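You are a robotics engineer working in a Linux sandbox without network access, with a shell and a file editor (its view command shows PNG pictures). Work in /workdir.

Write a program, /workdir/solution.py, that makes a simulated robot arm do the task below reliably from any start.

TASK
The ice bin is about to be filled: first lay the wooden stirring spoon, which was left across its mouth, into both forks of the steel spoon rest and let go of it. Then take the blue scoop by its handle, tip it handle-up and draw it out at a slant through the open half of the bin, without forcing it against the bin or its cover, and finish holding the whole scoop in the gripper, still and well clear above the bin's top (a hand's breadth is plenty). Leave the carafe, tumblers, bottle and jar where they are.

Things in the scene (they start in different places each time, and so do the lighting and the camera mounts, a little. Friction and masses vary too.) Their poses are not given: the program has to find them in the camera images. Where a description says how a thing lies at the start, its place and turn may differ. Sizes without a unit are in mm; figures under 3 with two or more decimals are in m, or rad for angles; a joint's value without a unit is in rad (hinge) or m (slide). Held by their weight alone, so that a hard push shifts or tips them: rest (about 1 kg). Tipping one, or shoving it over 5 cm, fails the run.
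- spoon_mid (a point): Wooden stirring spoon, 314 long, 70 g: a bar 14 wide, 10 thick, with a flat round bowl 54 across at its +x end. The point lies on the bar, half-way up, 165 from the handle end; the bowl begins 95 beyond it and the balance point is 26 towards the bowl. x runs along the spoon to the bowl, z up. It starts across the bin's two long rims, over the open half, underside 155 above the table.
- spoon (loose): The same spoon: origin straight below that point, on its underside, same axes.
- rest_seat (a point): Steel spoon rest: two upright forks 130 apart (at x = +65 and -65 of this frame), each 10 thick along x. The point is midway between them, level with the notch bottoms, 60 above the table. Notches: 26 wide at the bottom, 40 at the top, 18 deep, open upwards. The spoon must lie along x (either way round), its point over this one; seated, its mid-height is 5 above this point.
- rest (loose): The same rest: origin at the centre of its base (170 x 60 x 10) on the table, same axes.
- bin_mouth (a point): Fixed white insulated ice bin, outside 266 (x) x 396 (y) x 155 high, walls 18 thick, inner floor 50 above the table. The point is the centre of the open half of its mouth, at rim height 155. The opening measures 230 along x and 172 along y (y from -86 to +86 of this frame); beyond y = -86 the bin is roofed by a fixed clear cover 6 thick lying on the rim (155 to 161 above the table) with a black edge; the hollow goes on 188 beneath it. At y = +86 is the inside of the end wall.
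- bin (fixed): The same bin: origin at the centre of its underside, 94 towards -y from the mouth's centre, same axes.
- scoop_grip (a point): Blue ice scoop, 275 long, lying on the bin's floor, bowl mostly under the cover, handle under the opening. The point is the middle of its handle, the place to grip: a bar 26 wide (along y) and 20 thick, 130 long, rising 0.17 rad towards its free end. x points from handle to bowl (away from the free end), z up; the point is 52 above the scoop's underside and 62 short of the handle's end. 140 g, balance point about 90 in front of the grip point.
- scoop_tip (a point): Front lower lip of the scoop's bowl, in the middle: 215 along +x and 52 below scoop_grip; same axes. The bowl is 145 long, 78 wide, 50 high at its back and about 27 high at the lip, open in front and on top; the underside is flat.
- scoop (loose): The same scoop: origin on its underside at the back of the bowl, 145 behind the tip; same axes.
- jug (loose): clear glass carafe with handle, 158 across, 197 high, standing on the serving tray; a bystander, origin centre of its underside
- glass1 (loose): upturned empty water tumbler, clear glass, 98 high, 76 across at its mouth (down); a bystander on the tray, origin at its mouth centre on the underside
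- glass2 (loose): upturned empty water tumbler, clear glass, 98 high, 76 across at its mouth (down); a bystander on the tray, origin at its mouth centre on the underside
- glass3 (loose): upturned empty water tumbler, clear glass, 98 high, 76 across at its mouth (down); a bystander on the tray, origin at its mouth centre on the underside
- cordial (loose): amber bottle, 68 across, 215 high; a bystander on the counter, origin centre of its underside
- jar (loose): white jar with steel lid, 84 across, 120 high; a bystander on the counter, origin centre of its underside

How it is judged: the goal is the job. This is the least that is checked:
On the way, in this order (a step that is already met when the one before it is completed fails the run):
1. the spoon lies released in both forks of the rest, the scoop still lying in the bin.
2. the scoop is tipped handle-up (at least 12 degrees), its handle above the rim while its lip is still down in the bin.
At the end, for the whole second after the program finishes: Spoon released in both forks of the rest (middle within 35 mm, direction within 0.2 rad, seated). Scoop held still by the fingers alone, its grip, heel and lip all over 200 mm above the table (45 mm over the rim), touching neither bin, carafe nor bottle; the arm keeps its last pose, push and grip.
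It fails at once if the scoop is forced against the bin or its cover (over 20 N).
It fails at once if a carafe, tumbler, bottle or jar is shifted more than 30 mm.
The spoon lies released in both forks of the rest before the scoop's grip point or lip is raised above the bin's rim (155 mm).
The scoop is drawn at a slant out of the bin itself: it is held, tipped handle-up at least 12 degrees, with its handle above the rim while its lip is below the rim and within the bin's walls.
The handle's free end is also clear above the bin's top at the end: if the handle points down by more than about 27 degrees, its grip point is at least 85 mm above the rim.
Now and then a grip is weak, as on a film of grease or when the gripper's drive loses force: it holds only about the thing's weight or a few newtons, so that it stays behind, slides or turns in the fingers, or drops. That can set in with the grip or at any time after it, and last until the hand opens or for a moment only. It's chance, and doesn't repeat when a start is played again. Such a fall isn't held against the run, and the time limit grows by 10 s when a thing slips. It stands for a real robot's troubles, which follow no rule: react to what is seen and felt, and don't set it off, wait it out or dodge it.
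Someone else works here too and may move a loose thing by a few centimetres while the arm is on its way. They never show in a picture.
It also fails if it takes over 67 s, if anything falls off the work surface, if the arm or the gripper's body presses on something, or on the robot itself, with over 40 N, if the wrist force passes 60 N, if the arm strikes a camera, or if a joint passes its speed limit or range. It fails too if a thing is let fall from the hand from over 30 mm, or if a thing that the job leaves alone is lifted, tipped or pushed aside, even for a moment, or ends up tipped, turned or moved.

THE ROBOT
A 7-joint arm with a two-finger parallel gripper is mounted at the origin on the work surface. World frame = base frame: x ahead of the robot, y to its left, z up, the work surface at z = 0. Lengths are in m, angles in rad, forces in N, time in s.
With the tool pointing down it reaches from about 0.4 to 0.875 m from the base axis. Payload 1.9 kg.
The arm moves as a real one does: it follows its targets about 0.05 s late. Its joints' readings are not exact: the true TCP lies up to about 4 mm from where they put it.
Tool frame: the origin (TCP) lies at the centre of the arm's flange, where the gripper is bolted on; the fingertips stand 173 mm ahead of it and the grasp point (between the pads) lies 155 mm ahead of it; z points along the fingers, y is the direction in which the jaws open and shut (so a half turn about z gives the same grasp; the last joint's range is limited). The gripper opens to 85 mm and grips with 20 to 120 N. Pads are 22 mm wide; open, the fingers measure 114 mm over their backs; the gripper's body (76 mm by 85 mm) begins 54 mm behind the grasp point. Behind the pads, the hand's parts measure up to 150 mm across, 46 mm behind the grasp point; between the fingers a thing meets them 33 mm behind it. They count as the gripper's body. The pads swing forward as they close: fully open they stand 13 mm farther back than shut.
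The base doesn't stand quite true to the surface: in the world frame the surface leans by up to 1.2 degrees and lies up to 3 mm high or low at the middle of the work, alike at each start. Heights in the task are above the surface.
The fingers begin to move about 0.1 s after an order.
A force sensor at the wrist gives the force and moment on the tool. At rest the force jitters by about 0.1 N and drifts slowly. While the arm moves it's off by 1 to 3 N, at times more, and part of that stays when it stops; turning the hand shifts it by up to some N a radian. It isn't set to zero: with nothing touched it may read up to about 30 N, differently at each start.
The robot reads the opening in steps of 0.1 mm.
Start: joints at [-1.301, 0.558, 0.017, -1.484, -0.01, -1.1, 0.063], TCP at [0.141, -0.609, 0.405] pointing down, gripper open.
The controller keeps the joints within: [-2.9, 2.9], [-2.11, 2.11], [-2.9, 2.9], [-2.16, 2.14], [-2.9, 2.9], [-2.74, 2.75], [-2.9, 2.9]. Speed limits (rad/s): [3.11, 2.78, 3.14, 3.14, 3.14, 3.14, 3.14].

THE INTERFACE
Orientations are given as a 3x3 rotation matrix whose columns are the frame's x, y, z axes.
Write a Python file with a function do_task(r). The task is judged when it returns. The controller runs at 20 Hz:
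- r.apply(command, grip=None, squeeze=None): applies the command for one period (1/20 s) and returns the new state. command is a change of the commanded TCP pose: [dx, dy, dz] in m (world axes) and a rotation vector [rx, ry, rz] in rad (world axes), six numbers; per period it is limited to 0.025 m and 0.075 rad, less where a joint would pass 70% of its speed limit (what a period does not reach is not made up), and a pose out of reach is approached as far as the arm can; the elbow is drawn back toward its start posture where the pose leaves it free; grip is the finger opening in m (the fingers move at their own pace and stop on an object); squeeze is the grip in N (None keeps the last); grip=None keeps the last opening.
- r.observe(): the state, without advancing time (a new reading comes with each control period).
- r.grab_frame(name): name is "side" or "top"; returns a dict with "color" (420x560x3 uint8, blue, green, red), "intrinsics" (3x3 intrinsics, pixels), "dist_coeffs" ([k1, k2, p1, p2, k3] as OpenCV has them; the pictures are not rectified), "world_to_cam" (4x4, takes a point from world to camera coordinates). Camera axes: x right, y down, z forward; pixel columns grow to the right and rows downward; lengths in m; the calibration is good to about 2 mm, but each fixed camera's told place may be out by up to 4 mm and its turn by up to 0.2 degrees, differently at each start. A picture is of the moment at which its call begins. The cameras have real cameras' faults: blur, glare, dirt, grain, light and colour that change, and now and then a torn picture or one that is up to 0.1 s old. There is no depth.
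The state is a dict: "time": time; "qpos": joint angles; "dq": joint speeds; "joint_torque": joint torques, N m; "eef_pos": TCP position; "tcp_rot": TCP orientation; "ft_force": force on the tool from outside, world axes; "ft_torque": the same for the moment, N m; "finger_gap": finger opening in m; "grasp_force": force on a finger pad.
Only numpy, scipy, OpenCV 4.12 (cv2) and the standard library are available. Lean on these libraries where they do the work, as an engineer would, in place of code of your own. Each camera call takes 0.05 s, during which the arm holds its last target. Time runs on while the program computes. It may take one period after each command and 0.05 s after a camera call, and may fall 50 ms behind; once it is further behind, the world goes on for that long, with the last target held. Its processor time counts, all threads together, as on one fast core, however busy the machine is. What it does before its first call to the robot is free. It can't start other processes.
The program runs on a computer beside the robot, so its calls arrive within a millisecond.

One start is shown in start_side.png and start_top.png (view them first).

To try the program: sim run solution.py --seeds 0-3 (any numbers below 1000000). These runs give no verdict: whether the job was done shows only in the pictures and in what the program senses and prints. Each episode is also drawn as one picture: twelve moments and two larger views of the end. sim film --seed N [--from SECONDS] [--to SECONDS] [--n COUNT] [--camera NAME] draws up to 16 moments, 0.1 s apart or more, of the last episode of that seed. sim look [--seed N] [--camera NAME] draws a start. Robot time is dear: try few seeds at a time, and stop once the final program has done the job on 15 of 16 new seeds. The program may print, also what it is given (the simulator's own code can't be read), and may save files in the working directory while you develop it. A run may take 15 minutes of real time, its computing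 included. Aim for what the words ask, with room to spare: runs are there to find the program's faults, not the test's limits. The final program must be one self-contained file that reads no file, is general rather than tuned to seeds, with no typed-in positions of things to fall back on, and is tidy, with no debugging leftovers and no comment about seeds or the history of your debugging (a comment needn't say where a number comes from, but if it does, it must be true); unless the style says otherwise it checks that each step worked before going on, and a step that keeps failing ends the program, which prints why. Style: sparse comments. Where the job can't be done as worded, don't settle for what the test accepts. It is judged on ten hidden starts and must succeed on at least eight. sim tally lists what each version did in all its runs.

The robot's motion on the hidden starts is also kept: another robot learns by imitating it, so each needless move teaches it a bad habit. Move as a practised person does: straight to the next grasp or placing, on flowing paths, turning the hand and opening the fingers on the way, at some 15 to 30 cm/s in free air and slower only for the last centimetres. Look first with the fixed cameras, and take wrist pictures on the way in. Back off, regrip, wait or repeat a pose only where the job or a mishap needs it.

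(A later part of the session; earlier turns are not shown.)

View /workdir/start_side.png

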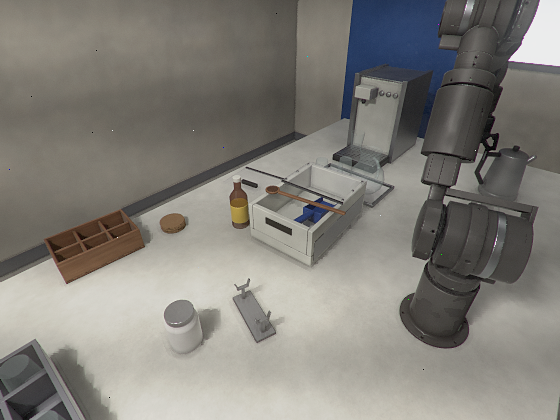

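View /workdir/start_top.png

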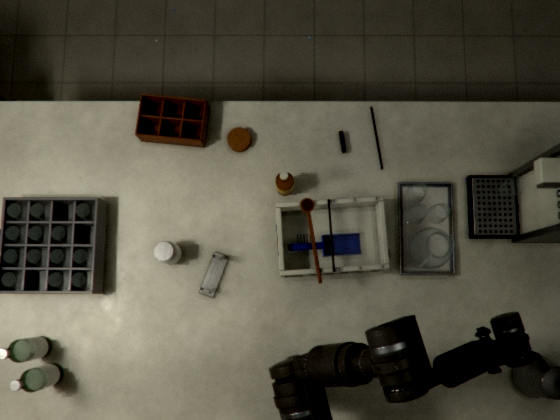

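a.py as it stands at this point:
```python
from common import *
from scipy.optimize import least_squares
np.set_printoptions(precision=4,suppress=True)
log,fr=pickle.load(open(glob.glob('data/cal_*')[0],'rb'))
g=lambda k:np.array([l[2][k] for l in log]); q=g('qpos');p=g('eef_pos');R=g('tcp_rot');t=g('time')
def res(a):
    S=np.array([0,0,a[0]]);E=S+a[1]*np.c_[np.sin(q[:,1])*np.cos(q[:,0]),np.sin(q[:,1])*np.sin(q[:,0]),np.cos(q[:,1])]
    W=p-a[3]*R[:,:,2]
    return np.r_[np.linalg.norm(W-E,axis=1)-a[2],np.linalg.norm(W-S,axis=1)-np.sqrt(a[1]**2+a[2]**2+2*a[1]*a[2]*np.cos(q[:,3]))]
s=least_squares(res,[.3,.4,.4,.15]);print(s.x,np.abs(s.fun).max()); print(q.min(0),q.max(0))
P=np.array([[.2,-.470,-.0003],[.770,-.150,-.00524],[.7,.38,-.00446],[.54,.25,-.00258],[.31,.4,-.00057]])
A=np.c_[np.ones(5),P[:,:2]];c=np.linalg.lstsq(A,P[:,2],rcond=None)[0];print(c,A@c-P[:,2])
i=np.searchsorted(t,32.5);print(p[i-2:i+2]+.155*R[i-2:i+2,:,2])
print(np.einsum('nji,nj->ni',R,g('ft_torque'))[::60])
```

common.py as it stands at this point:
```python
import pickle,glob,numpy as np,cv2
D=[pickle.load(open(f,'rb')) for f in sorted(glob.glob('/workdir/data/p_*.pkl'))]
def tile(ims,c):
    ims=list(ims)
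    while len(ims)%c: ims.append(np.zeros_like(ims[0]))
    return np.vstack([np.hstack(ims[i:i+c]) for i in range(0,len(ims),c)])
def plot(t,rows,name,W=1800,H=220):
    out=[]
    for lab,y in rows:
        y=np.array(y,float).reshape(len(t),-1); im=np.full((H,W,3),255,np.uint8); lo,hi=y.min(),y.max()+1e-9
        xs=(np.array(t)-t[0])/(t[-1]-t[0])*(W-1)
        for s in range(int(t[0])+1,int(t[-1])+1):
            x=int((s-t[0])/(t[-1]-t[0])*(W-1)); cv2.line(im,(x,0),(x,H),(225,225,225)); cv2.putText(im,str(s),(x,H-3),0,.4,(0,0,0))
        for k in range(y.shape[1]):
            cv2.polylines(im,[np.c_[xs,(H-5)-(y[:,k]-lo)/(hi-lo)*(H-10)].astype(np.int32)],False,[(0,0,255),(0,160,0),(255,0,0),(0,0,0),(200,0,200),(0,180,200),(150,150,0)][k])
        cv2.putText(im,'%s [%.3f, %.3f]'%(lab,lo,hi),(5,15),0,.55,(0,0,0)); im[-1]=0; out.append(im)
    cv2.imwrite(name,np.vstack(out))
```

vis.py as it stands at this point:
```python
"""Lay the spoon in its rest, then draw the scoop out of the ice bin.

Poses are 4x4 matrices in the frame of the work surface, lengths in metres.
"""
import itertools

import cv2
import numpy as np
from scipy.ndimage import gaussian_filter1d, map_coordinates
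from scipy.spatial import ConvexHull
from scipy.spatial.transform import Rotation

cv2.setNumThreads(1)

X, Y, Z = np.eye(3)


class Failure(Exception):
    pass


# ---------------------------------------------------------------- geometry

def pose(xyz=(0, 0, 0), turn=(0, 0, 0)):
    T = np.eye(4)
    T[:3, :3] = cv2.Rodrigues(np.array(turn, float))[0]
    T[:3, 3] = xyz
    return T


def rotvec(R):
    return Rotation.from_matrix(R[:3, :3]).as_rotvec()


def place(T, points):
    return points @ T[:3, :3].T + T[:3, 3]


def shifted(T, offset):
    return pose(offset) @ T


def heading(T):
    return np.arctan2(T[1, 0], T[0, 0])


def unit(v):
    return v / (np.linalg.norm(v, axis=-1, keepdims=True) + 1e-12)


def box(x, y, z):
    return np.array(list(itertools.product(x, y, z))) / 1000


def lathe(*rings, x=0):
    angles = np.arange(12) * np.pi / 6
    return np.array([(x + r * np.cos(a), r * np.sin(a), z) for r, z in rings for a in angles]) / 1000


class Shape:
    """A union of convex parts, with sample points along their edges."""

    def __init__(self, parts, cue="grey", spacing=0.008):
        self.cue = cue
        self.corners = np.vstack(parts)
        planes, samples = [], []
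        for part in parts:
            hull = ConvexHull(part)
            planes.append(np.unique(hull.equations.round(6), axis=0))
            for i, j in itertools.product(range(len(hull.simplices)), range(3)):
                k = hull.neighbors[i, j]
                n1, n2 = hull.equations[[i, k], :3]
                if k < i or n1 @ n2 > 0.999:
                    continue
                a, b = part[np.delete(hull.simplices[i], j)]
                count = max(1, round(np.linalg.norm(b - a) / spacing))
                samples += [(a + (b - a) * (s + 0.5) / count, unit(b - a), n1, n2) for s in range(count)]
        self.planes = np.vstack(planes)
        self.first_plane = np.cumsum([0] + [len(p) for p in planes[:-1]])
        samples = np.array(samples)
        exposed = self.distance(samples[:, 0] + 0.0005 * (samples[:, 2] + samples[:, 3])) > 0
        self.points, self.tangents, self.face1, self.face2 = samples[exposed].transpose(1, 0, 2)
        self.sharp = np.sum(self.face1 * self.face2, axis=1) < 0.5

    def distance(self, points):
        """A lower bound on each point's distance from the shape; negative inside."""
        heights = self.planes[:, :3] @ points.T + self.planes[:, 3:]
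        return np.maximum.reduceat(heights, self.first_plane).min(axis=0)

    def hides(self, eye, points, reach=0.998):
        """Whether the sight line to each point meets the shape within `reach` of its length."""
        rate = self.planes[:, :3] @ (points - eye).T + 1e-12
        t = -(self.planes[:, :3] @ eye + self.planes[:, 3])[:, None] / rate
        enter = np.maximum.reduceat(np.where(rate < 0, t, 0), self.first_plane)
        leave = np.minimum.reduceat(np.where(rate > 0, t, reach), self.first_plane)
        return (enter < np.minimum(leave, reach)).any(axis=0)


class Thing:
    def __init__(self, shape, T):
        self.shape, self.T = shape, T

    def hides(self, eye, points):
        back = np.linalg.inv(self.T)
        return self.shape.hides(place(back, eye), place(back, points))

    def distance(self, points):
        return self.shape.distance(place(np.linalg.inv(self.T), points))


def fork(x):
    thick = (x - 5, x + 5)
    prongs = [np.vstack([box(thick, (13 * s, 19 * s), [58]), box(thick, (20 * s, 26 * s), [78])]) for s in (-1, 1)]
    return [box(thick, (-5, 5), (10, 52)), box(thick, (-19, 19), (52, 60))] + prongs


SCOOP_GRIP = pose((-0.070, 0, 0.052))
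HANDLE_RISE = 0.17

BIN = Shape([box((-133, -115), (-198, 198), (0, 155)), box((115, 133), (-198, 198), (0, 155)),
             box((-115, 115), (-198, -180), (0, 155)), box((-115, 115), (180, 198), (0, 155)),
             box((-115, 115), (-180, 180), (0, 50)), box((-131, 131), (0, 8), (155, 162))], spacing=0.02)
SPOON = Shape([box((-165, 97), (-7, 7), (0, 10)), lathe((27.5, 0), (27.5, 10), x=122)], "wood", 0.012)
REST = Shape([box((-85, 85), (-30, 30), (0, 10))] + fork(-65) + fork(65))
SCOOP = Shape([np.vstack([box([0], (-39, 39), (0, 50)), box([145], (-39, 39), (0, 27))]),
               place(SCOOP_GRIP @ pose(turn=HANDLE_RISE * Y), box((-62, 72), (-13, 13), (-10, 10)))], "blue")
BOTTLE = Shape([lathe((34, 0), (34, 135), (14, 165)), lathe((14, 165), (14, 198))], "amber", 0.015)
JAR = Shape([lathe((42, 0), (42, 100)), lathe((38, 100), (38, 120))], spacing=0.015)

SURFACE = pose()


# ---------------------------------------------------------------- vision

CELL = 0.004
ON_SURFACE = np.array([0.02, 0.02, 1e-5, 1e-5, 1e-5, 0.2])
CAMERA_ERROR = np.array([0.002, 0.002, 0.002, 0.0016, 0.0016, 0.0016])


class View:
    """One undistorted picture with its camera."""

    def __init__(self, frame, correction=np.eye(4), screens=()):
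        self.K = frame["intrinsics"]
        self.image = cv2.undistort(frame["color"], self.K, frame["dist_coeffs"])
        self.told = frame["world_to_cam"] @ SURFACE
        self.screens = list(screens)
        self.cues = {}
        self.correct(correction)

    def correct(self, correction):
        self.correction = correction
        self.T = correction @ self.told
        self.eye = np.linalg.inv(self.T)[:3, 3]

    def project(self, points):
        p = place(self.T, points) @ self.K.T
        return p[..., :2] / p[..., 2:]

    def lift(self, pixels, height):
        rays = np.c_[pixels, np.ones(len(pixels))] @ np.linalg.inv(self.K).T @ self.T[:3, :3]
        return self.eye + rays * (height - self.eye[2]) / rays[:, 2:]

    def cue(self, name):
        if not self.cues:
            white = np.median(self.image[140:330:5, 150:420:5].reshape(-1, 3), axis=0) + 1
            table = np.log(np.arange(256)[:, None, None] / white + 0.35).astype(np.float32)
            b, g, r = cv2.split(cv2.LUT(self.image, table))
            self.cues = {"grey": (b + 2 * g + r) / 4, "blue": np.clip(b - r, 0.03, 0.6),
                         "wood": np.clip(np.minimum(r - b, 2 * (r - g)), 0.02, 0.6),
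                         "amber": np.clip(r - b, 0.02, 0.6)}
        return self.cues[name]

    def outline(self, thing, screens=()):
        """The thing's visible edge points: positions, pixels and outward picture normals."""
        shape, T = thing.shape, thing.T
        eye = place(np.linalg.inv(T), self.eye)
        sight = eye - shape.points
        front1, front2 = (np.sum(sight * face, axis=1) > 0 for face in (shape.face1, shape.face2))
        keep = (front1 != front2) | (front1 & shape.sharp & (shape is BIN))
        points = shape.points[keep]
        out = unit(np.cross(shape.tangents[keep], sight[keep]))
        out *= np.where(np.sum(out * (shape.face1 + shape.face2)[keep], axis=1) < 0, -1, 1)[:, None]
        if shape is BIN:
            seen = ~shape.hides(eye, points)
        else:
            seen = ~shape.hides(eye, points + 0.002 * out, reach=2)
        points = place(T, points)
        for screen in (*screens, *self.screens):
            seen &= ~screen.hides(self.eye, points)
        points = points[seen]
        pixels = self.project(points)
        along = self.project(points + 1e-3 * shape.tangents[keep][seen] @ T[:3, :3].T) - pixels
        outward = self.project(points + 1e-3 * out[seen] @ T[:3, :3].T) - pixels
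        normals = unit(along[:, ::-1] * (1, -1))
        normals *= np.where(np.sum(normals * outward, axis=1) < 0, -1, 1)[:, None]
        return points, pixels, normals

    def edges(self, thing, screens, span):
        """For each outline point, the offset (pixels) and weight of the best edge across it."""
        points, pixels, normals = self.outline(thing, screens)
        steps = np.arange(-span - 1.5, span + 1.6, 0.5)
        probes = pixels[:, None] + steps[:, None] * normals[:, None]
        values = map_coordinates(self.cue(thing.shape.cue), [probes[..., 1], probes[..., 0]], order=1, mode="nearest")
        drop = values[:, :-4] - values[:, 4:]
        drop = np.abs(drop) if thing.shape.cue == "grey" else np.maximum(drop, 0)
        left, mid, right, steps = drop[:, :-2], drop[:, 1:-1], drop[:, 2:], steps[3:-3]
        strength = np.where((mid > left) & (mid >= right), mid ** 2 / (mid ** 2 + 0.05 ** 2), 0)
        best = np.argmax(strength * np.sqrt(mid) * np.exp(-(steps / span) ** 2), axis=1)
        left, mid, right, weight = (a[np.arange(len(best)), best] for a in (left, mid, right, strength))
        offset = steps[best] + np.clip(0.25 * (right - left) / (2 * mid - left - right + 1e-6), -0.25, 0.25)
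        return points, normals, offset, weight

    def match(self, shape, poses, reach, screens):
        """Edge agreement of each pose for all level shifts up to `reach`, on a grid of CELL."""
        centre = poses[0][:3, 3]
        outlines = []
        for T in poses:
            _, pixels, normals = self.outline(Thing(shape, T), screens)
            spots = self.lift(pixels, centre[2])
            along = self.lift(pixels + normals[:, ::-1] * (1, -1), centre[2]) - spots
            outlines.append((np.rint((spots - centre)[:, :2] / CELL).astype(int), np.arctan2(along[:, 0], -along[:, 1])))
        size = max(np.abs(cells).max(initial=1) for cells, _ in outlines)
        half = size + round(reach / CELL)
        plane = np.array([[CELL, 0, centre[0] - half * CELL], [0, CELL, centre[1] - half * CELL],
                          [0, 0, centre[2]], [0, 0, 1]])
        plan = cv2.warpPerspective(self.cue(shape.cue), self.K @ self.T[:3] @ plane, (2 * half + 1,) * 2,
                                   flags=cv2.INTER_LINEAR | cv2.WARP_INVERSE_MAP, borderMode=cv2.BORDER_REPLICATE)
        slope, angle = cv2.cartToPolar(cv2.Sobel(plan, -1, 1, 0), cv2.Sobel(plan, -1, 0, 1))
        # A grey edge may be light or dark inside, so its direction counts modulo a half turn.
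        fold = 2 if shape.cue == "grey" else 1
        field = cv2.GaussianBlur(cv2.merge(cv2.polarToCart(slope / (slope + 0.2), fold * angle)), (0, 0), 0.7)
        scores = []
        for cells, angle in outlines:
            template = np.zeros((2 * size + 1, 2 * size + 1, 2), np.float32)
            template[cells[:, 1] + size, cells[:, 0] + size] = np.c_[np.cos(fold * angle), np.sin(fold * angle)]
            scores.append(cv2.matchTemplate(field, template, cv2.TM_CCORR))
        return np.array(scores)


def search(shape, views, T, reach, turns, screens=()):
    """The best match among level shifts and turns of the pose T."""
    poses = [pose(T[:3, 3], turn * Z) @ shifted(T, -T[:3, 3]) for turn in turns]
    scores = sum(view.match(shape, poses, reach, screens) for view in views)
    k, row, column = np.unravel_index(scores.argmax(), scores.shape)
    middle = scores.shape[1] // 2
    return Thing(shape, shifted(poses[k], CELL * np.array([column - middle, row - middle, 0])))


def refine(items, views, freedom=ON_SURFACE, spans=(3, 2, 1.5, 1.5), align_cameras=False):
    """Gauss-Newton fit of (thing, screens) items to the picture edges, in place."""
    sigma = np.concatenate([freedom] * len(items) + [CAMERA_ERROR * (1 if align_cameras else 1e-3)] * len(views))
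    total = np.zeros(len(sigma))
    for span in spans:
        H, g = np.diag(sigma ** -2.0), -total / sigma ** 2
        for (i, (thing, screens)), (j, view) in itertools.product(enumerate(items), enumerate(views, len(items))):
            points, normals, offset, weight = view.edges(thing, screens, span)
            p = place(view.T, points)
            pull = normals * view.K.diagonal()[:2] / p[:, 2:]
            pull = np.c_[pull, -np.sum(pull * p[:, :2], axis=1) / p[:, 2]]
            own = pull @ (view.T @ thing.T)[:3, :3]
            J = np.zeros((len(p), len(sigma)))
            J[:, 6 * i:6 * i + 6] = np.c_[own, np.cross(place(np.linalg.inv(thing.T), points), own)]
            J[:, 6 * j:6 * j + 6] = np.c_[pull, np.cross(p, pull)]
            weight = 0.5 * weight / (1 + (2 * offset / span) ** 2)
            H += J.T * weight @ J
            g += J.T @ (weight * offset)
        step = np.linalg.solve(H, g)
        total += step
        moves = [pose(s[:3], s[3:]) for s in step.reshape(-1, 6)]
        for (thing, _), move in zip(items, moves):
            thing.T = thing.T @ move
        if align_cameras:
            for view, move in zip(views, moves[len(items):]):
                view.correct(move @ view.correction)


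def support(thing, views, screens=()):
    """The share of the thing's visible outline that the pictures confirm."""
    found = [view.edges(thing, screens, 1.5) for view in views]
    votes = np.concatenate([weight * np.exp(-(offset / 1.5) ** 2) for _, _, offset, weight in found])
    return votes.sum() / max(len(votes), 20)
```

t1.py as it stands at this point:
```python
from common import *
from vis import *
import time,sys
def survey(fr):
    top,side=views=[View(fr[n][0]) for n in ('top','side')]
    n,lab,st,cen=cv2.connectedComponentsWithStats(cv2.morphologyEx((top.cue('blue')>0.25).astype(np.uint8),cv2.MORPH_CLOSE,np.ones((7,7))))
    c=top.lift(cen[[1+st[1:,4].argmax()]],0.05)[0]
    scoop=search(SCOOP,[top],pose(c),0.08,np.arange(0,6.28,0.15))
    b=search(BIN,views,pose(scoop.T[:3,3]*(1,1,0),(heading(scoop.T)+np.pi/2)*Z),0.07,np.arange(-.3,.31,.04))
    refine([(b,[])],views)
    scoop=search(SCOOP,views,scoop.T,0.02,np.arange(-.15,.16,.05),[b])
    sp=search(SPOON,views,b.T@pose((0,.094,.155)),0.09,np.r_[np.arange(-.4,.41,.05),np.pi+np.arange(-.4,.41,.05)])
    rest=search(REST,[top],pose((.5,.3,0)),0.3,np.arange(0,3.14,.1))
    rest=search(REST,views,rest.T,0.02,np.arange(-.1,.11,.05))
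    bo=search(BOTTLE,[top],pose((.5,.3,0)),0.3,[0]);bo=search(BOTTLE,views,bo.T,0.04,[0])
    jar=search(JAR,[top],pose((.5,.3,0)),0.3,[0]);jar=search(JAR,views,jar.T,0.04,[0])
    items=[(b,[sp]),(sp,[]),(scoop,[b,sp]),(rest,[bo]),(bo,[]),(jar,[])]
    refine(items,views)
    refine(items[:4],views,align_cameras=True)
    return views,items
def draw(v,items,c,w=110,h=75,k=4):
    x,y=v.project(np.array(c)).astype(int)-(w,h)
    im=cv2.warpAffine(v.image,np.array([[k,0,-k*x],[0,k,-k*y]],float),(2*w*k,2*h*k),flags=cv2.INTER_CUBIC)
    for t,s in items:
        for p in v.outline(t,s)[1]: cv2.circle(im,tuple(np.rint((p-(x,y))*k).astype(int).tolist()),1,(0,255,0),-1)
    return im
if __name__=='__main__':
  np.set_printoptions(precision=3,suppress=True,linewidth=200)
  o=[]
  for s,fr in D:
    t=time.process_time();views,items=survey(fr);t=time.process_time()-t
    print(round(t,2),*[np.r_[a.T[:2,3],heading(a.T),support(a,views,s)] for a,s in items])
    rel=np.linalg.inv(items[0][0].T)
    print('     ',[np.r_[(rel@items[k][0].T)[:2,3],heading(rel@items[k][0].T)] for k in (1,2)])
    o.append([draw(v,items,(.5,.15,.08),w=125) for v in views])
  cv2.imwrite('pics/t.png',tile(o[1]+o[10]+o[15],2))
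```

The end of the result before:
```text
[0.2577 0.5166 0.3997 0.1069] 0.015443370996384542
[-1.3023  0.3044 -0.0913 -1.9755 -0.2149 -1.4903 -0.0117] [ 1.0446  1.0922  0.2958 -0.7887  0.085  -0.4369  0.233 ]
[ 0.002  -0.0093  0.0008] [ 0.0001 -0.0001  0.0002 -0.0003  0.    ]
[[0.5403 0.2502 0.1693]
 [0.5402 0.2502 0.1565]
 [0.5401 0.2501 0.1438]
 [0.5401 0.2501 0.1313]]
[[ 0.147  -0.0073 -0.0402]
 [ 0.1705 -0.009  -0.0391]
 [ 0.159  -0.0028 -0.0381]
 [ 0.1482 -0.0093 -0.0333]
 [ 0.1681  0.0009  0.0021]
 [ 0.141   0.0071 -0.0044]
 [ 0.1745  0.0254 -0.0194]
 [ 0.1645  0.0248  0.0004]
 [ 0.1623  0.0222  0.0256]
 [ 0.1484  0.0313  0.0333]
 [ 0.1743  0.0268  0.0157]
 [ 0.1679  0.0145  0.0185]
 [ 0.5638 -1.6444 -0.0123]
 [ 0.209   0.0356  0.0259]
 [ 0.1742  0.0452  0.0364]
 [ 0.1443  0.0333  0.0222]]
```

```bash
cd /workdir; cat > a.py <<'E'
import numpy as np,cv2
c,s=np.cos(.17),np.sin(.17)
H=lambda a,b:(215+a*c-b*s,52+a*s+b*c)
poly=np.array([(0,0),(145,0),H(-72,-10),H(62,-10),H(62,10),(145,50),(0,27)],float)
pts=np.vstack([np.linspace(a,b,60) for a,b in zip(poly,np.roll(poly,-1,0))])
def bd(p,lo,hi): return np.linalg.norm(np.maximum(np.maximum(np.array(lo)-p,p-hi),0),axis=1).min()
for th,z in [(0,0),(.1,3),(.15,4),(.2,5),(.25,6),(.3,7),(.35,8),(.4,8),(.45,9),(.5,12),(.55,20),(.55,35),(.55,50),(.55,70),(.55,90),(.55,110)]:
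    R=np.array([[np.cos(th),np.sin(th)],[-np.sin(th),np.cos(th)]]);ys=np.arange(-130,100)
    cl=[min(bd(pts@R+(y,z),(-200,105),(8,112)),bd(pts@R+(y,z),(180,0),(198,105))) for y in ys]
    print(th,z,ys[np.argmax(cl)],round(max(cl)))
E
python3 a.py
```

```text
0 0 -130 32
0.1 3 -129 37
0.15 4 -119 31
0.2 5 -108 26
0.25 6 -91 25
0.3 7 -66 29
0.35 8 -45 32
0.4 8 -29 36
0.45 9 -14 39
0.5 12 1 43
0.55 20 14 42
0.55 35 21 35
0.55 50 33 31
0.55 70 55 35
0.55 90 68 46
0.55 110 77 58
```

```bash
cd /workdir; python3 - <<'E'
s=open('vis.py').read()
s=s.replace("from scipy.ndimage import gaussian_filter1d, map_coordinates","from scipy.interpolate import BPoly, make_interp_spline\nfrom scipy.ndimage import label, map_coordinates")
s=s.replace("import Rotation\n","import Rotation, Slerp\n")
s=s.replace('''class Failure(Exception):
    pass
''','''class Failure(Exception):
    """The job cannot go on."""


class Mishap(Exception):
    """A step went wrong and may be tried again."""
''')
s=s.replace('''def heading(T):''','''def turned(T, turn):
    return pose(T[:3, 3], turn) @ shifted(T, -T[:3, 3])


def level_frame(origin, axis):
    """The frame with x along `axis` and y horizontal."""
    yaw = np.arctan2(axis[1], axis[0])
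    return pose(origin, yaw * Z) @ pose(turn=-np.arcsin(unit(axis)[2]) * Y)


def difference(A, B):
    """The shift and turn that take pose B to pose A."""
    return np.r_[A[:3, 3] - B[:3, 3], rotvec(A[:3, :3] @ B[:3, :3].T)]


def size(change, lever=0.1):
    return max(norm(change[:3]), lever * norm(change[3:]))


def heading(T):''')
s=s.replace("np.linalg.norm","norm").replace("np.linalg.inv","inv").replace("import numpy as np\n","import numpy as np\nfrom numpy.linalg import inv, norm\n")
s=s.replace("        self.corners = np.vstack(parts)\n","")
s=s.replace("size = max(np.abs(cells)","extent = max(np.abs(cells)").replace("half = size +","half = extent +").replace("(2 * size + 1, 2 * size + 1, 2)","(2 * extent + 1, 2 * extent + 1, 2)").replace("+ size, cells[:, 0] + size]","+ extent, cells[:, 0] + extent]")
s=s.replace('''def fork(x):''','''class Balls:
    def __init__(self, centres, radii):
        self.centres, self.radii = centres, radii

    def hides(self, eye, points):
        offsets = self.centres - eye
        along = np.minimum(unit(points - eye) @ offsets.T, norm(points - eye, axis=1)[:, None])
        return (np.sum(offsets ** 2, axis=1) - along ** 2 < self.radii ** 2).any(axis=1)


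def hand_shape(gap):
    half = 500 * gap
    pads = [box((-12, 12), (s * half, s * (half + 15)), (-18, 20)) for s in (-1, 1)]
    knuckles = np.vstack([box((-14, 14), (-half - 15, half + 15), [20]),
                          box((-20, 20), (-half / 2 - 54, half / 2 + 54), (46, 90))])
    return Shape(pads + [knuckles, box((-38, 38), (-43, 43), (54, 200))], spacing=0.012)


def fork(x):''')
s=s.replace('''
SURFACE = pose()
''','''JAR_LID = Shape([lathe((39, -2), (39, 0))])
REST_BASE = Shape([box((-85, 85), (-30, 30), (0, 10))])
COVER = Shape([box((-133, 133), (-198, 8), (150, 162))], spacing=1)
TABLE = Shape([box((-2000, 2000), (-2000, 2000), (-100, 0))], spacing=1)
# The clear glassware is not located; all the room beyond the bin's covered end is left to it.
GLASSWARE = Shape([box((-400, 400), (-700, -198), (0, 200))], spacing=1)

WIDE, NARROW = 0.06, 0.04
HANDS = {gap: hand_shape(gap) for gap in (WIDE, NARROW, SPOON_WIDTH, HANDLE_WIDTH)}

# The work surface in the base frame, measured by touching it with the fingertips.
SURFACE = pose((0, 0, 0.002), (0.0008, 0.0093, 0))
# The hand's frame lies at the grasp point, with z pointing back towards the wrist.
TCP_TO_HAND = pose((0, 0, 0.155), np.pi * X)
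''')
s=s.replace("HANDLE_RISE = 0.17\n","""SCOOP_LIP = pose((0.145, 0, 0))
HANDLE_RISE, HANDLE_WIDTH = 0.17, 0.026
SPOON_BALANCE, SPOON_WIDTH = 0.026, 0.014
FLOOR, RIM, SEAT = 0.050, 0.155, 0.060
""")
a=s.index("def search(");b=s.index("def refine(")
s=s[:a]+'''def fan(T, most, step, axis=Z):
    count = round(most / step)
    return [turned(T, step * k * axis) for k in range(-count, count + 1)]


def candidates(shape, views, poses, reach, screens=()):
    """Distinct matches among level shifts of the poses (which share an origin), best first."""
    scores = sum(view.match(shape, poses, reach, screens) for view in views)
    best = scores.max(axis=0)
    while True:
        column, row = cv2.minMaxLoc(best)[3]
        shift = CELL * (np.array([column, row]) - len(best) // 2)
        yield Thing(shape, shifted(poses[scores[:, row, column].argmax()], (*shift, 0)))
        cv2.circle(best, (column, row), 12, -1e3, -1)


def search(shape, views, poses, reach, screens=()):
    return next(candidates(shape, views, poses, reach, screens))


'''+s[b:]
s=s.replace("CAMERA_ERROR =","IN_JAWS = np.array([0.01, 0.003, 0.01, 1e-5, 0.3, 1e-5])\nLOOSE = np.array([0.02, 0.02, 0.02, 0.1, 0.2, 0.2])\nCONVINCING = 0.5\nCAMERA_ERROR =")
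s+='''

def fit(shape, views, poses, reach, screens=(), freedom=ON_SURFACE):
    thing = search(shape, views, poses, reach, screens)
    refine([(thing, screens)], views, freedom)
    return thing


def find_standing(shape, pattern, height, views, centre, others):
    """Find a grey thing on the counter by a flat pattern it shows at the given height."""
    found = []
    poses = fan(pose((*centre, height)), np.pi / 2 * (shape is REST), 0.13)
    for spot in itertools.islice(candidates(pattern, views, poses, 0.3), 30):
        T = shifted(spot.T, -height * Z)
        if all(other.distance(place(T, shape.points)).min() > 0 for other in others):
            found.append(fit(shape, views, [T], 0.012, others))
            if len(found) == 4 or support(found[-1], views, others) > 0.65:
                break
    return max(found, key=lambda thing: support(thing, views, others), default=None)


def find_fallen(shape, views, near, screens):
    """Find the spoon or the scoop in any attitude, from the space both cameras show in its colour."""
    grid = np.stack(np.mgrid[-0.32:0.32:0.007, -0.32:0.32:0.007, 0:0.26:0.007], axis=-1) + (*near[:2], 0)
    filled = np.ones(grid.shape[:3], bool)
    for view in views:
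        cue = view.cue(shape.cue)
        if shape is SPOON:
            cue = cv2.morphologyEx(cv2.blur(cue, (2, 2)), cv2.MORPH_TOPHAT, np.ones((9, 9)))
        pixels = view.project(grid[filled])
        filled[filled] = map_coordinates(cv2.dilate(cue, None), pixels.T[::-1], order=0) > 0.12
    for screen in screens:
        filled[filled] = screen.distance(grid[filled]) > (0.015 if screen.shape is BOTTLE else -0.003)
    labels, count = label(filled, np.ones((3, 3, 3)))
    found = []
    for k in np.argsort(-np.bincount(labels[filled], minlength=1))[:min(count, 3)]:
        cloud = grid[labels == k]
        if len(cloud) < 30:
            break
        middle = cloud.mean(axis=0)
        axis = np.linalg.svd(cloud - middle, full_matrices=False)[2][0]
        rolls = [0] if shape is SPOON else [0, np.pi / 2, -np.pi / 2, np.pi]
        for roll in rolls:
            for sign, lift in itertools.product((1, -1), (0, 0.015)):
                T = level_frame(middle + lift * Z, sign * axis) @ pose(turn=roll * X)
                T = T @ pose((0, 0, -0.008) if shape is SPOON else (-0.05, 0, -0.03))
                thing = search(shape, views[:1], fan(T, 0.2, 0.05), 0.07, screens)
                thing = search(shape, views, fan(thing.T, 0.3, 0.06, unit(np.cross(Z, axis))), 0.02, screens)
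                refine([(thing, screens)], views, LOOSE, (5, 4, 3, 2, 1.5, 1.5))
                found.append((support(thing, views, screens) * np.sqrt(visibility(thing, views, screens)), thing))
            score, thing = max(found, key=lambda item: item[0])
            if score > 0.65:
                return thing
    return thing if found and score > 0.45 else None


def visibility(thing, views, screens):
    points = place(thing.T, thing.shape.points)
    hidden = [np.any([s.hides(view.eye, points) for s in (*screens, *view.screens)], axis=0) for view in views]
    return 1 - np.all(hidden, axis=0).mean()


# ---------------------------------------------------------------- motion

PERIOD = 0.05
CRUISE, CREEP, ACCELERATION = 0.26, 0.016, 0.7
TURN_LEVER = 0.3


class Path:
    """Hand poses by distance travelled; a radian of turning counts as TURN_LEVER metres."""

    def __init__(self, poses):
        poses = np.array(poses)
        turns = Rotation.from_matrix(poses[:, :3, :3])
        steps = np.maximum(norm(np.diff(poses[:, :3, 3], axis=0), axis=1),
                           TURN_LEVER * (turns[1:] * turns[:-1].inv()).magnitude())
        marks = np.r_[0, np.cumsum(steps + 1e-7)]
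        self.length, self.end = marks[-1], poses[-1]
        self.position, self.turn = make_interp_spline(marks, poses[:, :3, 3], k=1), Slerp(marks, turns)

    def at(self, distance):
        return pose(self.position(distance), self.turn(distance).as_rotvec())


def clearance(T, points, obstacles):
    points = place(T, points)
    return min(obstacle.distance(points).min() for obstacle in obstacles)


def arc(start, goal, leave, arrive, points, obstacles):
    """The lowest arc that keeps the carried points clear, with a straight start and finish."""
    first, last = shifted(start, leave * Z), goal @ pose(arrive * Z)
    a, b = first[:3, 3], last[:3, 3]
    turn = difference(goal, start)[3:]
    needed = [min(0.03, clearance(first, points, [o]), clearance(last, points, [o])) - 0.003 for o in obstacles]
    for rise in np.arange(0, 0.25, 0.025):
        top = max(a[2], b[2]) + rise + min(0.03, norm((b - a)[:2]) / 3)
        controls = np.array([a, a + (top - a[2]) * Z, b + (top - b[2]) * goal[:3, 2], b])
        curve = BPoly(controls[:, None], [0, 1])(np.linspace(0, 1, 40))
        run = np.r_[0, np.cumsum(norm(np.diff(curve, axis=0), axis=1) + 1e-9)]
        shares = 0.5 - 0.5 * np.cos(np.pi * run / run[-1])
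        poses = [shifted(turned(first, share * turn), p - a) for p, share in zip(curve, shares)]
        swept = np.vstack([place(T, points) for T in poses[3:-1:3]])
        swept = swept[swept[:, 2] < 0.25]
        if all(o.distance(swept).min(initial=1) > need for o, need in zip(obstacles, needed)):
            break
    return Path([start, *poses, goal])


class Arm:
    def __init__(self, robot):
        self.robot = robot
        self.state = robot.observe()
        self.target = self.hand
        self.grip = self.squeeze = None
        self.loads = []

    @property
    def hand(self):
        tcp = pose(self.state["eef_pos"])
        tcp[:3, :3] = self.state["tcp_rot"]
        return inv(SURFACE) @ tcp @ TCP_TO_HAND

    @property
    def gap(self):
        return self.state["finger_gap"]

    def screens(self):
        """Rough bodies of the arm and hand, for telling what they hide from a camera."""
        swing, lean = self.state["qpos"][:2]
        shoulder = 0.26 * Z
        elbow = shoulder + 0.515 * np.array([np.sin(lean) * np.cos(swing), np.sin(lean) * np.sin(swing), np.cos(lean)])
        wrist = place(self.hand, 0.262 * Z)
        centres = np.vstack([np.linspace(shoulder, elbow, 8), np.linspace(elbow, wrist, 9)])
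        radii = np.r_[0.15, [0.1] * 7, 0.13, [0.07] * 7, 0.09]
        return [Balls(centres, radii), Thing(HANDS[min(HANDS, key=lambda gap: abs(gap - self.gap))], self.hand)]

    def step(self, goal=None):
        """Command the hand towards `goal` for one period."""
        now, then = (SURFACE @ T @ inv(TCP_TO_HAND) for T in (self.target, self.target if goal is None else goal))
        change = difference(then, now)
        change /= max(1, norm(change[:3]) / 0.0245, norm(change[3:]) / 0.07)
        self.state = self.robot.apply(change, grip=self.grip, squeeze=self.squeeze)
        self.target = inv(SURFACE) @ shifted(turned(now, change[3:]), change[:3]) @ TCP_TO_HAND
        self.loads = self.loads[-9:] + [self.state["ft_force"]]

    def push(self):
        """The latest force, less the sensor's recent offset."""
        return self.loads[-1] - np.median(self.loads, axis=0)

    def follow(self, path, speed=CRUISE, width=0, watch=None, looks=(), gate=0, feel=0):
        """Travel the path; return True if stopped by a touch from below near its end.

        `width` is that of the thing being carried. `watch` is called at the remaining distances
        `looks` and may return a new goal, onto which the hand swerves before passing `gate`.
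        The last `feel` metres are crept, feeling for the touch.
        """
        looks = [left for left in looks if left < path.length]
        done = pace = 0
        swerve, wanted = np.zeros(6), np.zeros(6)
        looked, second_looks = False, 6
        while done < path.length:
            left = path.length - done
            look = bool(looks) and left <= looks[0] + pace * PERIOD and not looked
            # The arm holds its target during a picture; the steps on either side make up for it.
            period = PERIOD * (1.5 if look or looked else 1)
            pace = min(pace + ACCELERATION * period, speed, CREEP * (1 if feel else 2) + 3 * max(left - feel, 0))
            miss = size(wanted - swerve, TURN_LEVER)
            if miss > 1e-6:
                swerve += (wanted - swerve) * min(1, 0.12 * period / miss)
                pace = min(pace, 0.12 * max(left - gate, 0) / miss)
            done = min(done + pace * period, path.length)
            self.step(shifted(turned(path.at(done), swerve[3:]), swerve[:3]))
            if self.gap < width / 2:
                raise Mishap("it slipped out of the fingers")
            if feel and left < feel + 0.022 and self.push()[2] > 1.5 + 20 * pace:
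                self.step(self.hand)
                return True
            if norm(self.push()) > 12 and done > 0.01:
                self.step(self.hand)
                raise Mishap("the hand met an obstacle")
            looked = look
            if look:
                looks.pop(0)
                goal = watch()
                if goal is not None:
                    before, wanted = wanted, difference(goal, path.end)
                    if size(wanted - before) > 0.003 and second_looks:
                        second_looks -= 1
                        looks.insert(0, left)
        return False

    def move(self, *poses, **options):
        return self.follow(Path([self.target, *poses]), **options)

    def open(self, gap):
        self.grip = gap
        for _ in range(15):
            self.step()
            if self.gap > gap - 0.004:
                break

    def close(self, width, squeeze):
        self.grip, self.squeeze = 0, squeeze
        for count in range(25):
            before = self.gap
            self.step()
            if count > 3 and before - self.gap < 0.0003:
                break
        self.target = self.hand if size(difference(self.hand, self.target)) > 0.003 else self.target
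        if abs(self.gap - width) > 0.005:
            raise Mishap(f"the fingers closed to {1000 * self.gap:.0f} mm")

    def nearer(self, grasp):
        """Of a grasp's two half turns, the one that leaves the last joint the lesser turn."""
        hand = self.hand
        swing = np.arctan2(grasp[1, 3], grasp[0, 3]) - np.arctan2(hand[1, 3], hand[0, 3])

        def cost(flip):
            turn = np.angle(np.exp(1j * (heading(grasp @ flip) - heading(hand))))
            return abs(turn) + 10 * max(abs(self.state["qpos"][6] - turn + swing) - 2, 0)

        return min((pose(), pose(turn=np.pi * Z)), key=cost)


# ---------------------------------------------------------------- the job

ATTEMPTS = 4
SPOON_SQUEEZE, SCOOP_SQUEEZE = 30, 90
# The scoop's way out between the cover's edge and the end wall:
# its slant, and its lip's y in the bin's frame and height above the floor.
DRAW = np.array([(0.12, -0.130, 0.004), (0.22, -0.105, 0.006), (0.30, -0.068, 0.008), (0.40, -0.030, 0.011),
                 (0.50, 0.003, 0.017), (0.57, 0.030, 0.036), (0.58, 0.058, 0.070), (0.58, 0.075, 0.110),
                 (0.58, 0.085, 0.200)])


class Job:
    def __init__(self, robot):
        self.robot = robot
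        self.arm = Arm(robot)
        self.corrections = {"top": np.eye(4), "side": np.eye(4)}
        self.bin = self.spoon = self.scoop = self.rest = self.held = None
        self.bystanders = []

    def look(self, *names):
        views = []
        for name in names or self.corrections:
            self.arm.state = self.robot.observe()
            views.append(View(self.robot.grab_frame(name), self.corrections[name], self.arm.screens()))
        return views

    def around(self, *excluded):
        things = [self.bin, self.spoon, self.scoop, self.rest, *self.bystanders]
        return [thing for thing in things if thing not in excluded]

    def obstacles(self, *excluded):
        caps = [Thing(BOTTLE, shifted(thing.T, 0.02 * Z)) for thing in self.bystanders if thing.shape is BOTTLE]
        return self.around(*excluded) + caps + [Thing(COVER, self.bin.T), Thing(GLASSWARE, self.bin.T)]

    def survey(self):
        views = top, _ = self.look()
        blue = cv2.morphologyEx(np.uint8(top.cue("blue") > 0.2), cv2.MORPH_OPEN, np.ones((5, 5)))
        _, _, stats, centres = cv2.connectedComponentsWithStats(blue)
        if len(centres) < 2:
            raise Mishap("the scoop is not to be seen")
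        spot = top.lift(centres[[1 + stats[1:, cv2.CC_STAT_AREA].argmax()]], FLOOR)[0]
        scoop = search(SCOOP, [top], fan(pose(spot), np.pi, 0.18), 0.11)
        self.bin = fit(BIN, views, fan(scoop.T @ pose(-FLOOR * Z, np.pi / 2 * Z), 0.3, 0.05), 0.08)
        across = fan(self.bin.T @ pose((0, 0.094, RIM)), 0.3, 0.05)
        self.spoon = fit(SPOON, views, across + [turned(T, np.pi * Z) for T in across], 0.08)
        self.scoop = fit(SCOOP, views, fan(scoop.T, 0.1, 0.05), 0.02, [self.bin, self.spoon])
        counter = place(self.bin.T, 0.38 * Y)
        bottle = search(BOTTLE, [top], [pose(counter)], 0.3)
        bottle = fit(BOTTLE, views, [bottle.T], 0.04)
        self.rest = find_standing(REST, REST_BASE, 0, views, counter[:2], [self.bin, bottle])
        if self.rest is None:
            raise Mishap("the rest is not to be seen")
        jar = find_standing(JAR, JAR_LID, 0.12, views, counter[:2], [self.bin, bottle, self.rest])
        self.bystanders = [thing for thing in (bottle, jar) if thing]
        named = {"bin": self.bin, "spoon": self.spoon, "scoop": self.scoop, "rest": self.rest, "bottle": bottle}
        refine([(thing, self.around(thing)) for thing in named.values()], views, spans=(2, 1.5, 1.5), align_cameras=True)
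        for name, thing in named.items():
            if support(thing, views, self.around(thing)) < 0.4:
                raise Mishap(f"the {name} is not clear in the pictures")
        self.corrections = {name: view.correction for name, view in zip(self.corrections, views)}

    def track(self, thing, views):
        """Follow a thing that may have been pushed along; return whether it is seen."""
        screens = self.around(thing)
        before = support(thing, views, screens)
        found = fit(thing.shape, views, fan(thing.T, 0.24, 0.08), 0.056, screens)
        after = support(found, views, screens)
        if after > max(CONVINCING, before + 0.06):
            thing.T = found.T
        return max(before, after) > CONVINCING

    def in_hand(self, thing, views):
        """The hand's pose on the carried thing as the pictures show it."""
        hand, screens = self.arm.hand, self.around(thing)
        thing.T = hand @ inv(self.held)
        options = [Thing(thing.shape, T @ inv(self.held)) for T in fan(hand, 0.72, 0.12, hand[:3, 1])]
        found = max(options, key=lambda option: support(option, views, screens, 4))
        refine([(found, screens)], views, IN_JAWS, (4, 3, 2, 1.5))
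        if support(found, views, screens) > max(CONVINCING, support(thing, views, screens) + 0.1):
            return inv(found.T) @ hand
        return self.held

    def reach(self, thing, grasp, gap, cameras, leave):
        """Bring the open hand to `grasp`, a pose in the thing's frame, watching the thing on the way."""
        def watch():
            self.track(thing, self.look(*cameras))
            return thing.T @ self.held

        self.held = grasp @ self.arm.nearer(thing.T @ grasp)
        self.arm.grip = gap
        goal = thing.T @ self.held
        path = arc(self.arm.target, goal, leave, 0.045, HANDS[gap].points, self.obstacles(thing))
        gate = 0.025 if thing is self.spoon else 0.036
        feel = 0.008 if goal[2, 3] < 0.03 else 0
        if self.arm.follow(path, watch=watch, looks=(0.16, 0.09, gate + 0.012), gate=gate, feel=feel):
            self.arm.step(shifted(self.arm.target, 0.004 * Z))
            self.held = inv(thing.T) @ self.arm.target

    def choose_grasp(self, thing, spots, gaps):
        """The first grasp, at points along the thing's bar, that leaves room for the hand."""
        options = []
        slope = np.arcsin(thing.T[2, 0])
        leans = [-np.clip(slope, -0.6, 0.6) + extra for extra in (0, 0.25, -0.25)]
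        for roll, spot, lean, gap in itertools.product((0, 0.3, -0.3), spots, leans, gaps):
            hand = pose(place(thing.T, spot), heading(thing.T) * Z) @ pose(turn=lean * Y) @ pose(turn=roll * X)
            hand[2, 3] = max(hand[2, 3], 0.0195 + abs(roll) * gap / 2)
            room = clearance(hand, HANDS[gap].points, self.obstacles(thing))
            options.append((room, inv(thing.T) @ hand, gap))
            if room > 0.01:
                break
        room, grasp, gap = max(options, key=lambda option: option[0])
        if room < 0.003:
            raise Failure("there is no room for the fingers where it lies")
        return grasp, gap

    def find_again(self, thing):
        """Let go, and locate the thing after a mishap, taking the arm out of the way if need be."""
        arm = self.arm
        arm.open(max(NARROW, arm.gap))
        near = arm.hand[:3, 3]
        views = self.look()
        if self.track(thing, views) and support(thing, views, self.around(thing)) > 0.62:
            return
        aside = level_frame(place(self.bin.T, np.array([-0.08, -0.16 if near[1] > 0.15 else 0.36, 0.28])), X)
        aside = pose(aside[:3, 3], heading(arm.hand) * Z)
        arm.follow(arc(arm.target, aside, 0.04 * (near[2] < 0.25), 0, HANDS[NARROW].points, self.obstacles(thing)))
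        for _ in range(3):
            found = find_fallen(thing.shape, self.look(), near, self.around(thing))
            if found:
                thing.T = found.T
                return
        raise Failure("it is not to be seen after its fall")

    def seated(self):
        ends = place(inv(self.rest.T) @ self.spoon.T, np.array([(-0.065, 0, 0.005), (0.065, 0, 0.005)]))
        return abs(ends[:, 0].mean()) < 0.025 and np.all(np.abs(ends[:, 1:] - (0, SEAT + 0.005)) < (0.012, 0.008))

    def rest_spoon(self):
        arm, spoon = self.arm, self.spoon
        if self.seated():
            return
        spots = [np.array([x, 0, 0.009]) for x in (SPOON_BALANCE, 0, -0.03, -0.105, -0.135)]
        grasp, gap = self.choose_grasp(spoon, spots, (WIDE, NARROW) if spoon.T[2, 3] > 0.14 else (NARROW,))
        self.reach(spoon, grasp, gap, ["side"], 0)
        arm.close(SPOON_WIDTH, SPOON_SQUEEZE + 500 * abs(grasp[0, 3] - SPOON_BALANCE))

        seat = pose(SEAT * Z, np.pi * Z * (spoon.T[:3, 0] @ self.rest.T[:3, 0] < 0))
        overshoot = 0.007

        def goal():
            return shifted(self.rest.T @ seat @ inv(self.held), -overshoot * Z)

        def watch():
            views = self.look("side")
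            seen = self.in_hand(spoon, views)
            if abs(rotvec(seen @ inv(self.held))[1]) > 0.08:
                self.held = seen
            self.track(self.rest, views)
            return goal()

        load = np.vstack([HANDS[SPOON_WIDTH].points, place(inv(self.held), SPOON.points)])
        path = arc(arm.target, goal(), 0.015, 0.05, load, self.obstacles(spoon))
        if not arm.follow(path, width=SPOON_WIDTH, watch=watch, looks=(0.17, 0.1, 0.05), gate=0.035, feel=0.011):
            raise Mishap("the spoon did not meet the forks")
        spoon.T = arm.hand @ inv(self.held)
        arm.open(NARROW)
        views = self.look()
        refine([(spoon, self.around(spoon))], views, LOOSE * (1, 1, 0.1, 0.01, 1, 1))
        if not self.seated() or support(spoon, views, self.around(spoon)) < 0.4:
            raise Mishap("the spoon does not lie in both forks")

    def way_out(self):
        """Scoop poses from where it lies to well above the bin."""
        lip = inv(self.bin.T) @ self.scoop.T @ SCOOP_LIP
        x, y, z = lip[:3, 3]
        slant = -np.arcsin(lip[2, 0])
        if max(abs(x) / 0.133, abs(y) / 0.198, z / (RIM - 0.005)) > 1:
            lowest = place(self.scoop.T, SCOOP.points)[:, 2].min()
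            return [self.scoop.T, shifted(self.scoop.T, (FLOOR + DRAW[-1, 2] - lowest) * Z)]
        if lip[2, 2] < 0.5:
            raise Failure("the scoop lies overturned in the bin")
        stages = np.vstack([(slant, y, z - FLOOR), np.maximum(DRAW, (slant, y, z - FLOOR + 0.004))])
        stages = np.vstack([stages[0], *[np.linspace(a, b, 5)[1::2] for a, b in zip(stages, stages[1:])], stages[-1]])
        across = np.linspace(x, np.clip(x, -0.02, 0.02), len(stages))
        return [self.bin.T @ pose((x, y, FLOOR + z), heading(lip) * Z) @ pose(turn=slant * Y) @ inv(SCOOP_LIP)
                for x, (slant, y, z) in zip(across, stages)]

    def draw_scoop(self):
        arm, scoop = self.arm, self.scoop
        spots = [place(SCOOP_GRIP @ pose(turn=HANDLE_RISE * Y), x * X) for x in (0, 0.015, -0.015, 0.03, -0.03)]
        grasp, gap = self.choose_grasp(scoop, spots, (WIDE, NARROW))
        self.reach(scoop, grasp, gap, ["top", "side"], 0.03 * (arm.hand[2, 3] < 0.09))
        arm.close(HANDLE_WIDTH, SCOOP_SQUEEZE)

        def watch():
            for cameras in (["side"], ["top", "side"]):
                seen = self.in_hand(scoop, self.look(*cameras))
                if abs(rotvec(seen @ inv(self.held))[1]) < 0.15:
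                    return
            self.held = seen
            self.lay_back(way)
            raise Mishap("the scoop turned in the fingers")

        way = self.way_out()
        path = Path([arm.target] + [T @ self.held for T in way[1:]])
        arm.follow(path, 0.16, HANDLE_WIDTH, watch, np.arange(path.length - 0.12, 0.03, -0.07))
        for _ in range(3):
            arm.step()
        watch()
        arm.step()
        if abs(arm.gap - HANDLE_WIDTH) > 0.005:
            raise Mishap("it slipped out of the fingers")

    def lay_back(self, way):
        """Return a scoop that has swung in the fingers to where it lay."""
        arm = self.arm
        hands = [T @ self.held for T in way]
        nearest = np.argmin([norm(T[:3, 3] - arm.hand[:3, 3]) for T in hands])
        # Near the floor the hand stays upright, and the lightly held scoop hinges flat on its lip.
        upright = [turned(T, np.arcsin(min(T[:3, 2] @ way[0][:3, 0], 0)) * -way[0][:3, 1]) for T in hands]
        arm.move(*upright[nearest::-1], speed=0.12, width=HANDLE_WIDTH)
        self.scoop.T = way[0]

    def attempt(self, name, step, thing=None):
        for count in range(ATTEMPTS):
            try:
                if count and thing:
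                    self.find_again(thing)
                return step()
            except Mishap as mishap:
                print(f"{name}: {mishap}")
        raise Failure(f"{name} failed {ATTEMPTS} times")


def do_task(r):
    job = Job(r)
    try:
        job.attempt("looking", job.survey)
        job.attempt("resting the spoon", job.rest_spoon, job.spoon)
        job.attempt("drawing the scoop", job.draw_scoop, job.scoop)
    except Failure as failure:
        print(f"stopped: {failure}")
    else:
        print("done: the spoon lies in its rest and the scoop is held above the bin")
'''
s=s.replace('''def support(thing, views, screens=()):''','''def support(thing, views, screens=(), span=1.5):''').replace("view.edges(thing, screens, 1.5) for","view.edges(thing, screens, span) for").replace("(offset / 1.5)","(offset / span)")
open('solution.py','w').write(s)
E
cat > t1.py <<'E'
from common import *
from solution import *
import time,sys
class Fake:
    def __init__(s,d,k=0): s.s,s.fr=d; s.k=k
    def observe(s): return s.s
    def grab_frame(s,n): return s.fr[n][s.k]
def draw(v,items,c,w=110,h=75,k=4):
    x,y=v.project(np.array(c)).astype(int)-(w,h)
    im=cv2.warpAffine(v.image,np.array([[k,0,-k*x],[0,k,-k*y]],float),(2*w*k,2*h*k),flags=cv2.INTER_CUBIC)
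    for t,s in items:
        for p in v.outline(t,s)[1]: cv2.circle(im,tuple(np.rint((p-(x,y))*k).astype(int).tolist()),1,(0,255,0),-1)
    return im
np.set_printoptions(precision=3,suppress=True,linewidth=200)
if __name__=='__main__':
  for d in D:
    j=Job(Fake(d));t=time.process_time();j.survey();t=time.process_time()-t
    views=j.look()
    j2=Job(Fake(d,2));j2.survey()
    print(round(t,2),*[np.r_[a.T[:2,3],support(a,views,j.around(a))] for a in j.around()],[round(1000*size(difference(a.T,b.T)),1) for a,b in zip(j.around()[:4],j2.around())].__repr__().replace('np.float64',''))
E
OMP_NUM_THREADS=1 python3 t1.py
```

```text
0.49 [ 0.543 -0.107  0.567] [0.579 0.008 0.84 ] [ 0.587 -0.07   0.684] [0.455 0.363 0.749] [0.659 0.276 0.651] [0.519 0.555 0.645] [(0.1), (0.4), (0.3), (0.5)]
0.49 [ 0.547 -0.058  0.627] [0.532 0.016 0.706] [ 0.526 -0.018  0.728] [0.547 0.26  0.795] [0.539 0.443 0.672] [0.726 0.169 0.679] [(2.4), (0.4), (0.5), (0.2)]
0.44 [ 0.534 -0.106  0.733] [ 0.549 -0.004  0.813] [ 0.548 -0.067  0.592] [0.396 0.215 0.783] [0.673 0.178 0.742] [0.48  0.537 0.706] [(0.4), (0.4), (1.4), (1.0)]
0.45 [ 0.572 -0.125  0.757] [ 0.583 -0.045  0.873] [ 0.572 -0.097  0.652] [0.542 0.322 0.786] [0.776 0.121 0.765] [0.541 0.485 0.74 ] [(0.3), (0.5), (0.6), (0.2)]
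0.44 [ 0.567 -0.069  0.653] [0.573 0.053 0.847] [ 0.539 -0.032  0.742] [0.412 0.321 0.857] [0.543 0.424 0.704] [0.802 0.219 0.758] [(2.2), (2.0), (0.4), (0.2)]
0.44 [ 0.573 -0.091  0.753] [0.597 0.001 0.762] [ 0.587 -0.06   0.606] [0.484 0.294 0.821] [0.759 0.189 0.732] [0.522 0.535 0.656] [(0.1), (0.6), (0.8), (0.3)]
0.45 [ 0.547 -0.108  0.632] [ 0.557 -0.034  0.868] [ 0.585 -0.073  0.764] [0.47  0.303 0.802] [0.579 0.415 0.748] [0.798 0.216 0.714] [(1.3), (0.0), (0.5), (0.1)]
0.44 [ 0.532 -0.057  0.697] [0.516 0.035 0.764] [ 0.554 -0.018  0.654] [0.467 0.296 0.864] [0.47  0.48  0.755] [0.766 0.183 0.807] [(0.9), (0.0), (0.8), (0.1)]
0.45 [ 0.555 -0.061  0.738] [0.572 0.029 0.847] [ 0.547 -0.019  0.669] [0.41  0.283 0.873] [0.729 0.192 0.782] [0.524 0.489 0.67 ] [(0.1), (0.1), (0.3), (0.1)]
0.45 [ 0.576 -0.107  0.691] [ 0.556 -0.017  0.775] [ 0.586 -0.062  0.668] [0.362 0.396 0.75 ] [0.512 0.479 0.656] [0.744 0.177 0.711] [(0.3), (0.1), (1.5), (0.1)]
0.44 [ 0.575 -0.114  0.749] [0.594 0.003 0.852] [ 0.582 -0.085  0.671] [0.456 0.281 0.828] [0.725 0.21  0.737] [0.52  0.552 0.742] [(0.1), (0.4), (0.2), (0.2)]
0.42 [ 0.531 -0.051  0.724] [0.551 0.059 0.875] [ 0.525 -0.021  0.758] [0.447 0.34  0.737] [0.653 0.297 0.771] [0.5   0.504 0.672] [(0.2), (0.1), (0.2), (0.1)]
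0.45 [ 0.511 -0.092  0.599] [0.539 0.006 0.782] [ 0.498 -0.046  0.649] [0.552 0.359 0.683] [0.679 0.208 0.683] [0.483 0.525 0.53 ] [(0.4), (13.0), (0.8), (1.0)]
0.44 [ 0.573 -0.068  0.639] [0.591 0.056 0.808] [ 0.549 -0.015  0.723] [0.516 0.317 0.843] [0.464 0.533 0.723] [0.789 0.152 0.738] [(0.2), (0.1), (0.8), (0.1)]
0.47 [ 0.569 -0.1    0.701] [ 0.553 -0.005  0.85 ] [ 0.574 -0.068  0.805] [0.398 0.265 0.846] [0.722 0.168 0.768] [0.506 0.502 0.615] [(0.4), (0.3), (0.8), (0.2)]
0.46 [ 0.555 -0.061  0.696] [0.576 0.056 0.736] [ 0.567 -0.033  0.715] [0.571 0.388 0.85 ] [0.712 0.264 0.764] [0.49  0.505 0.684] [(0.0), (0.2), (0.1), (0.1)]
```

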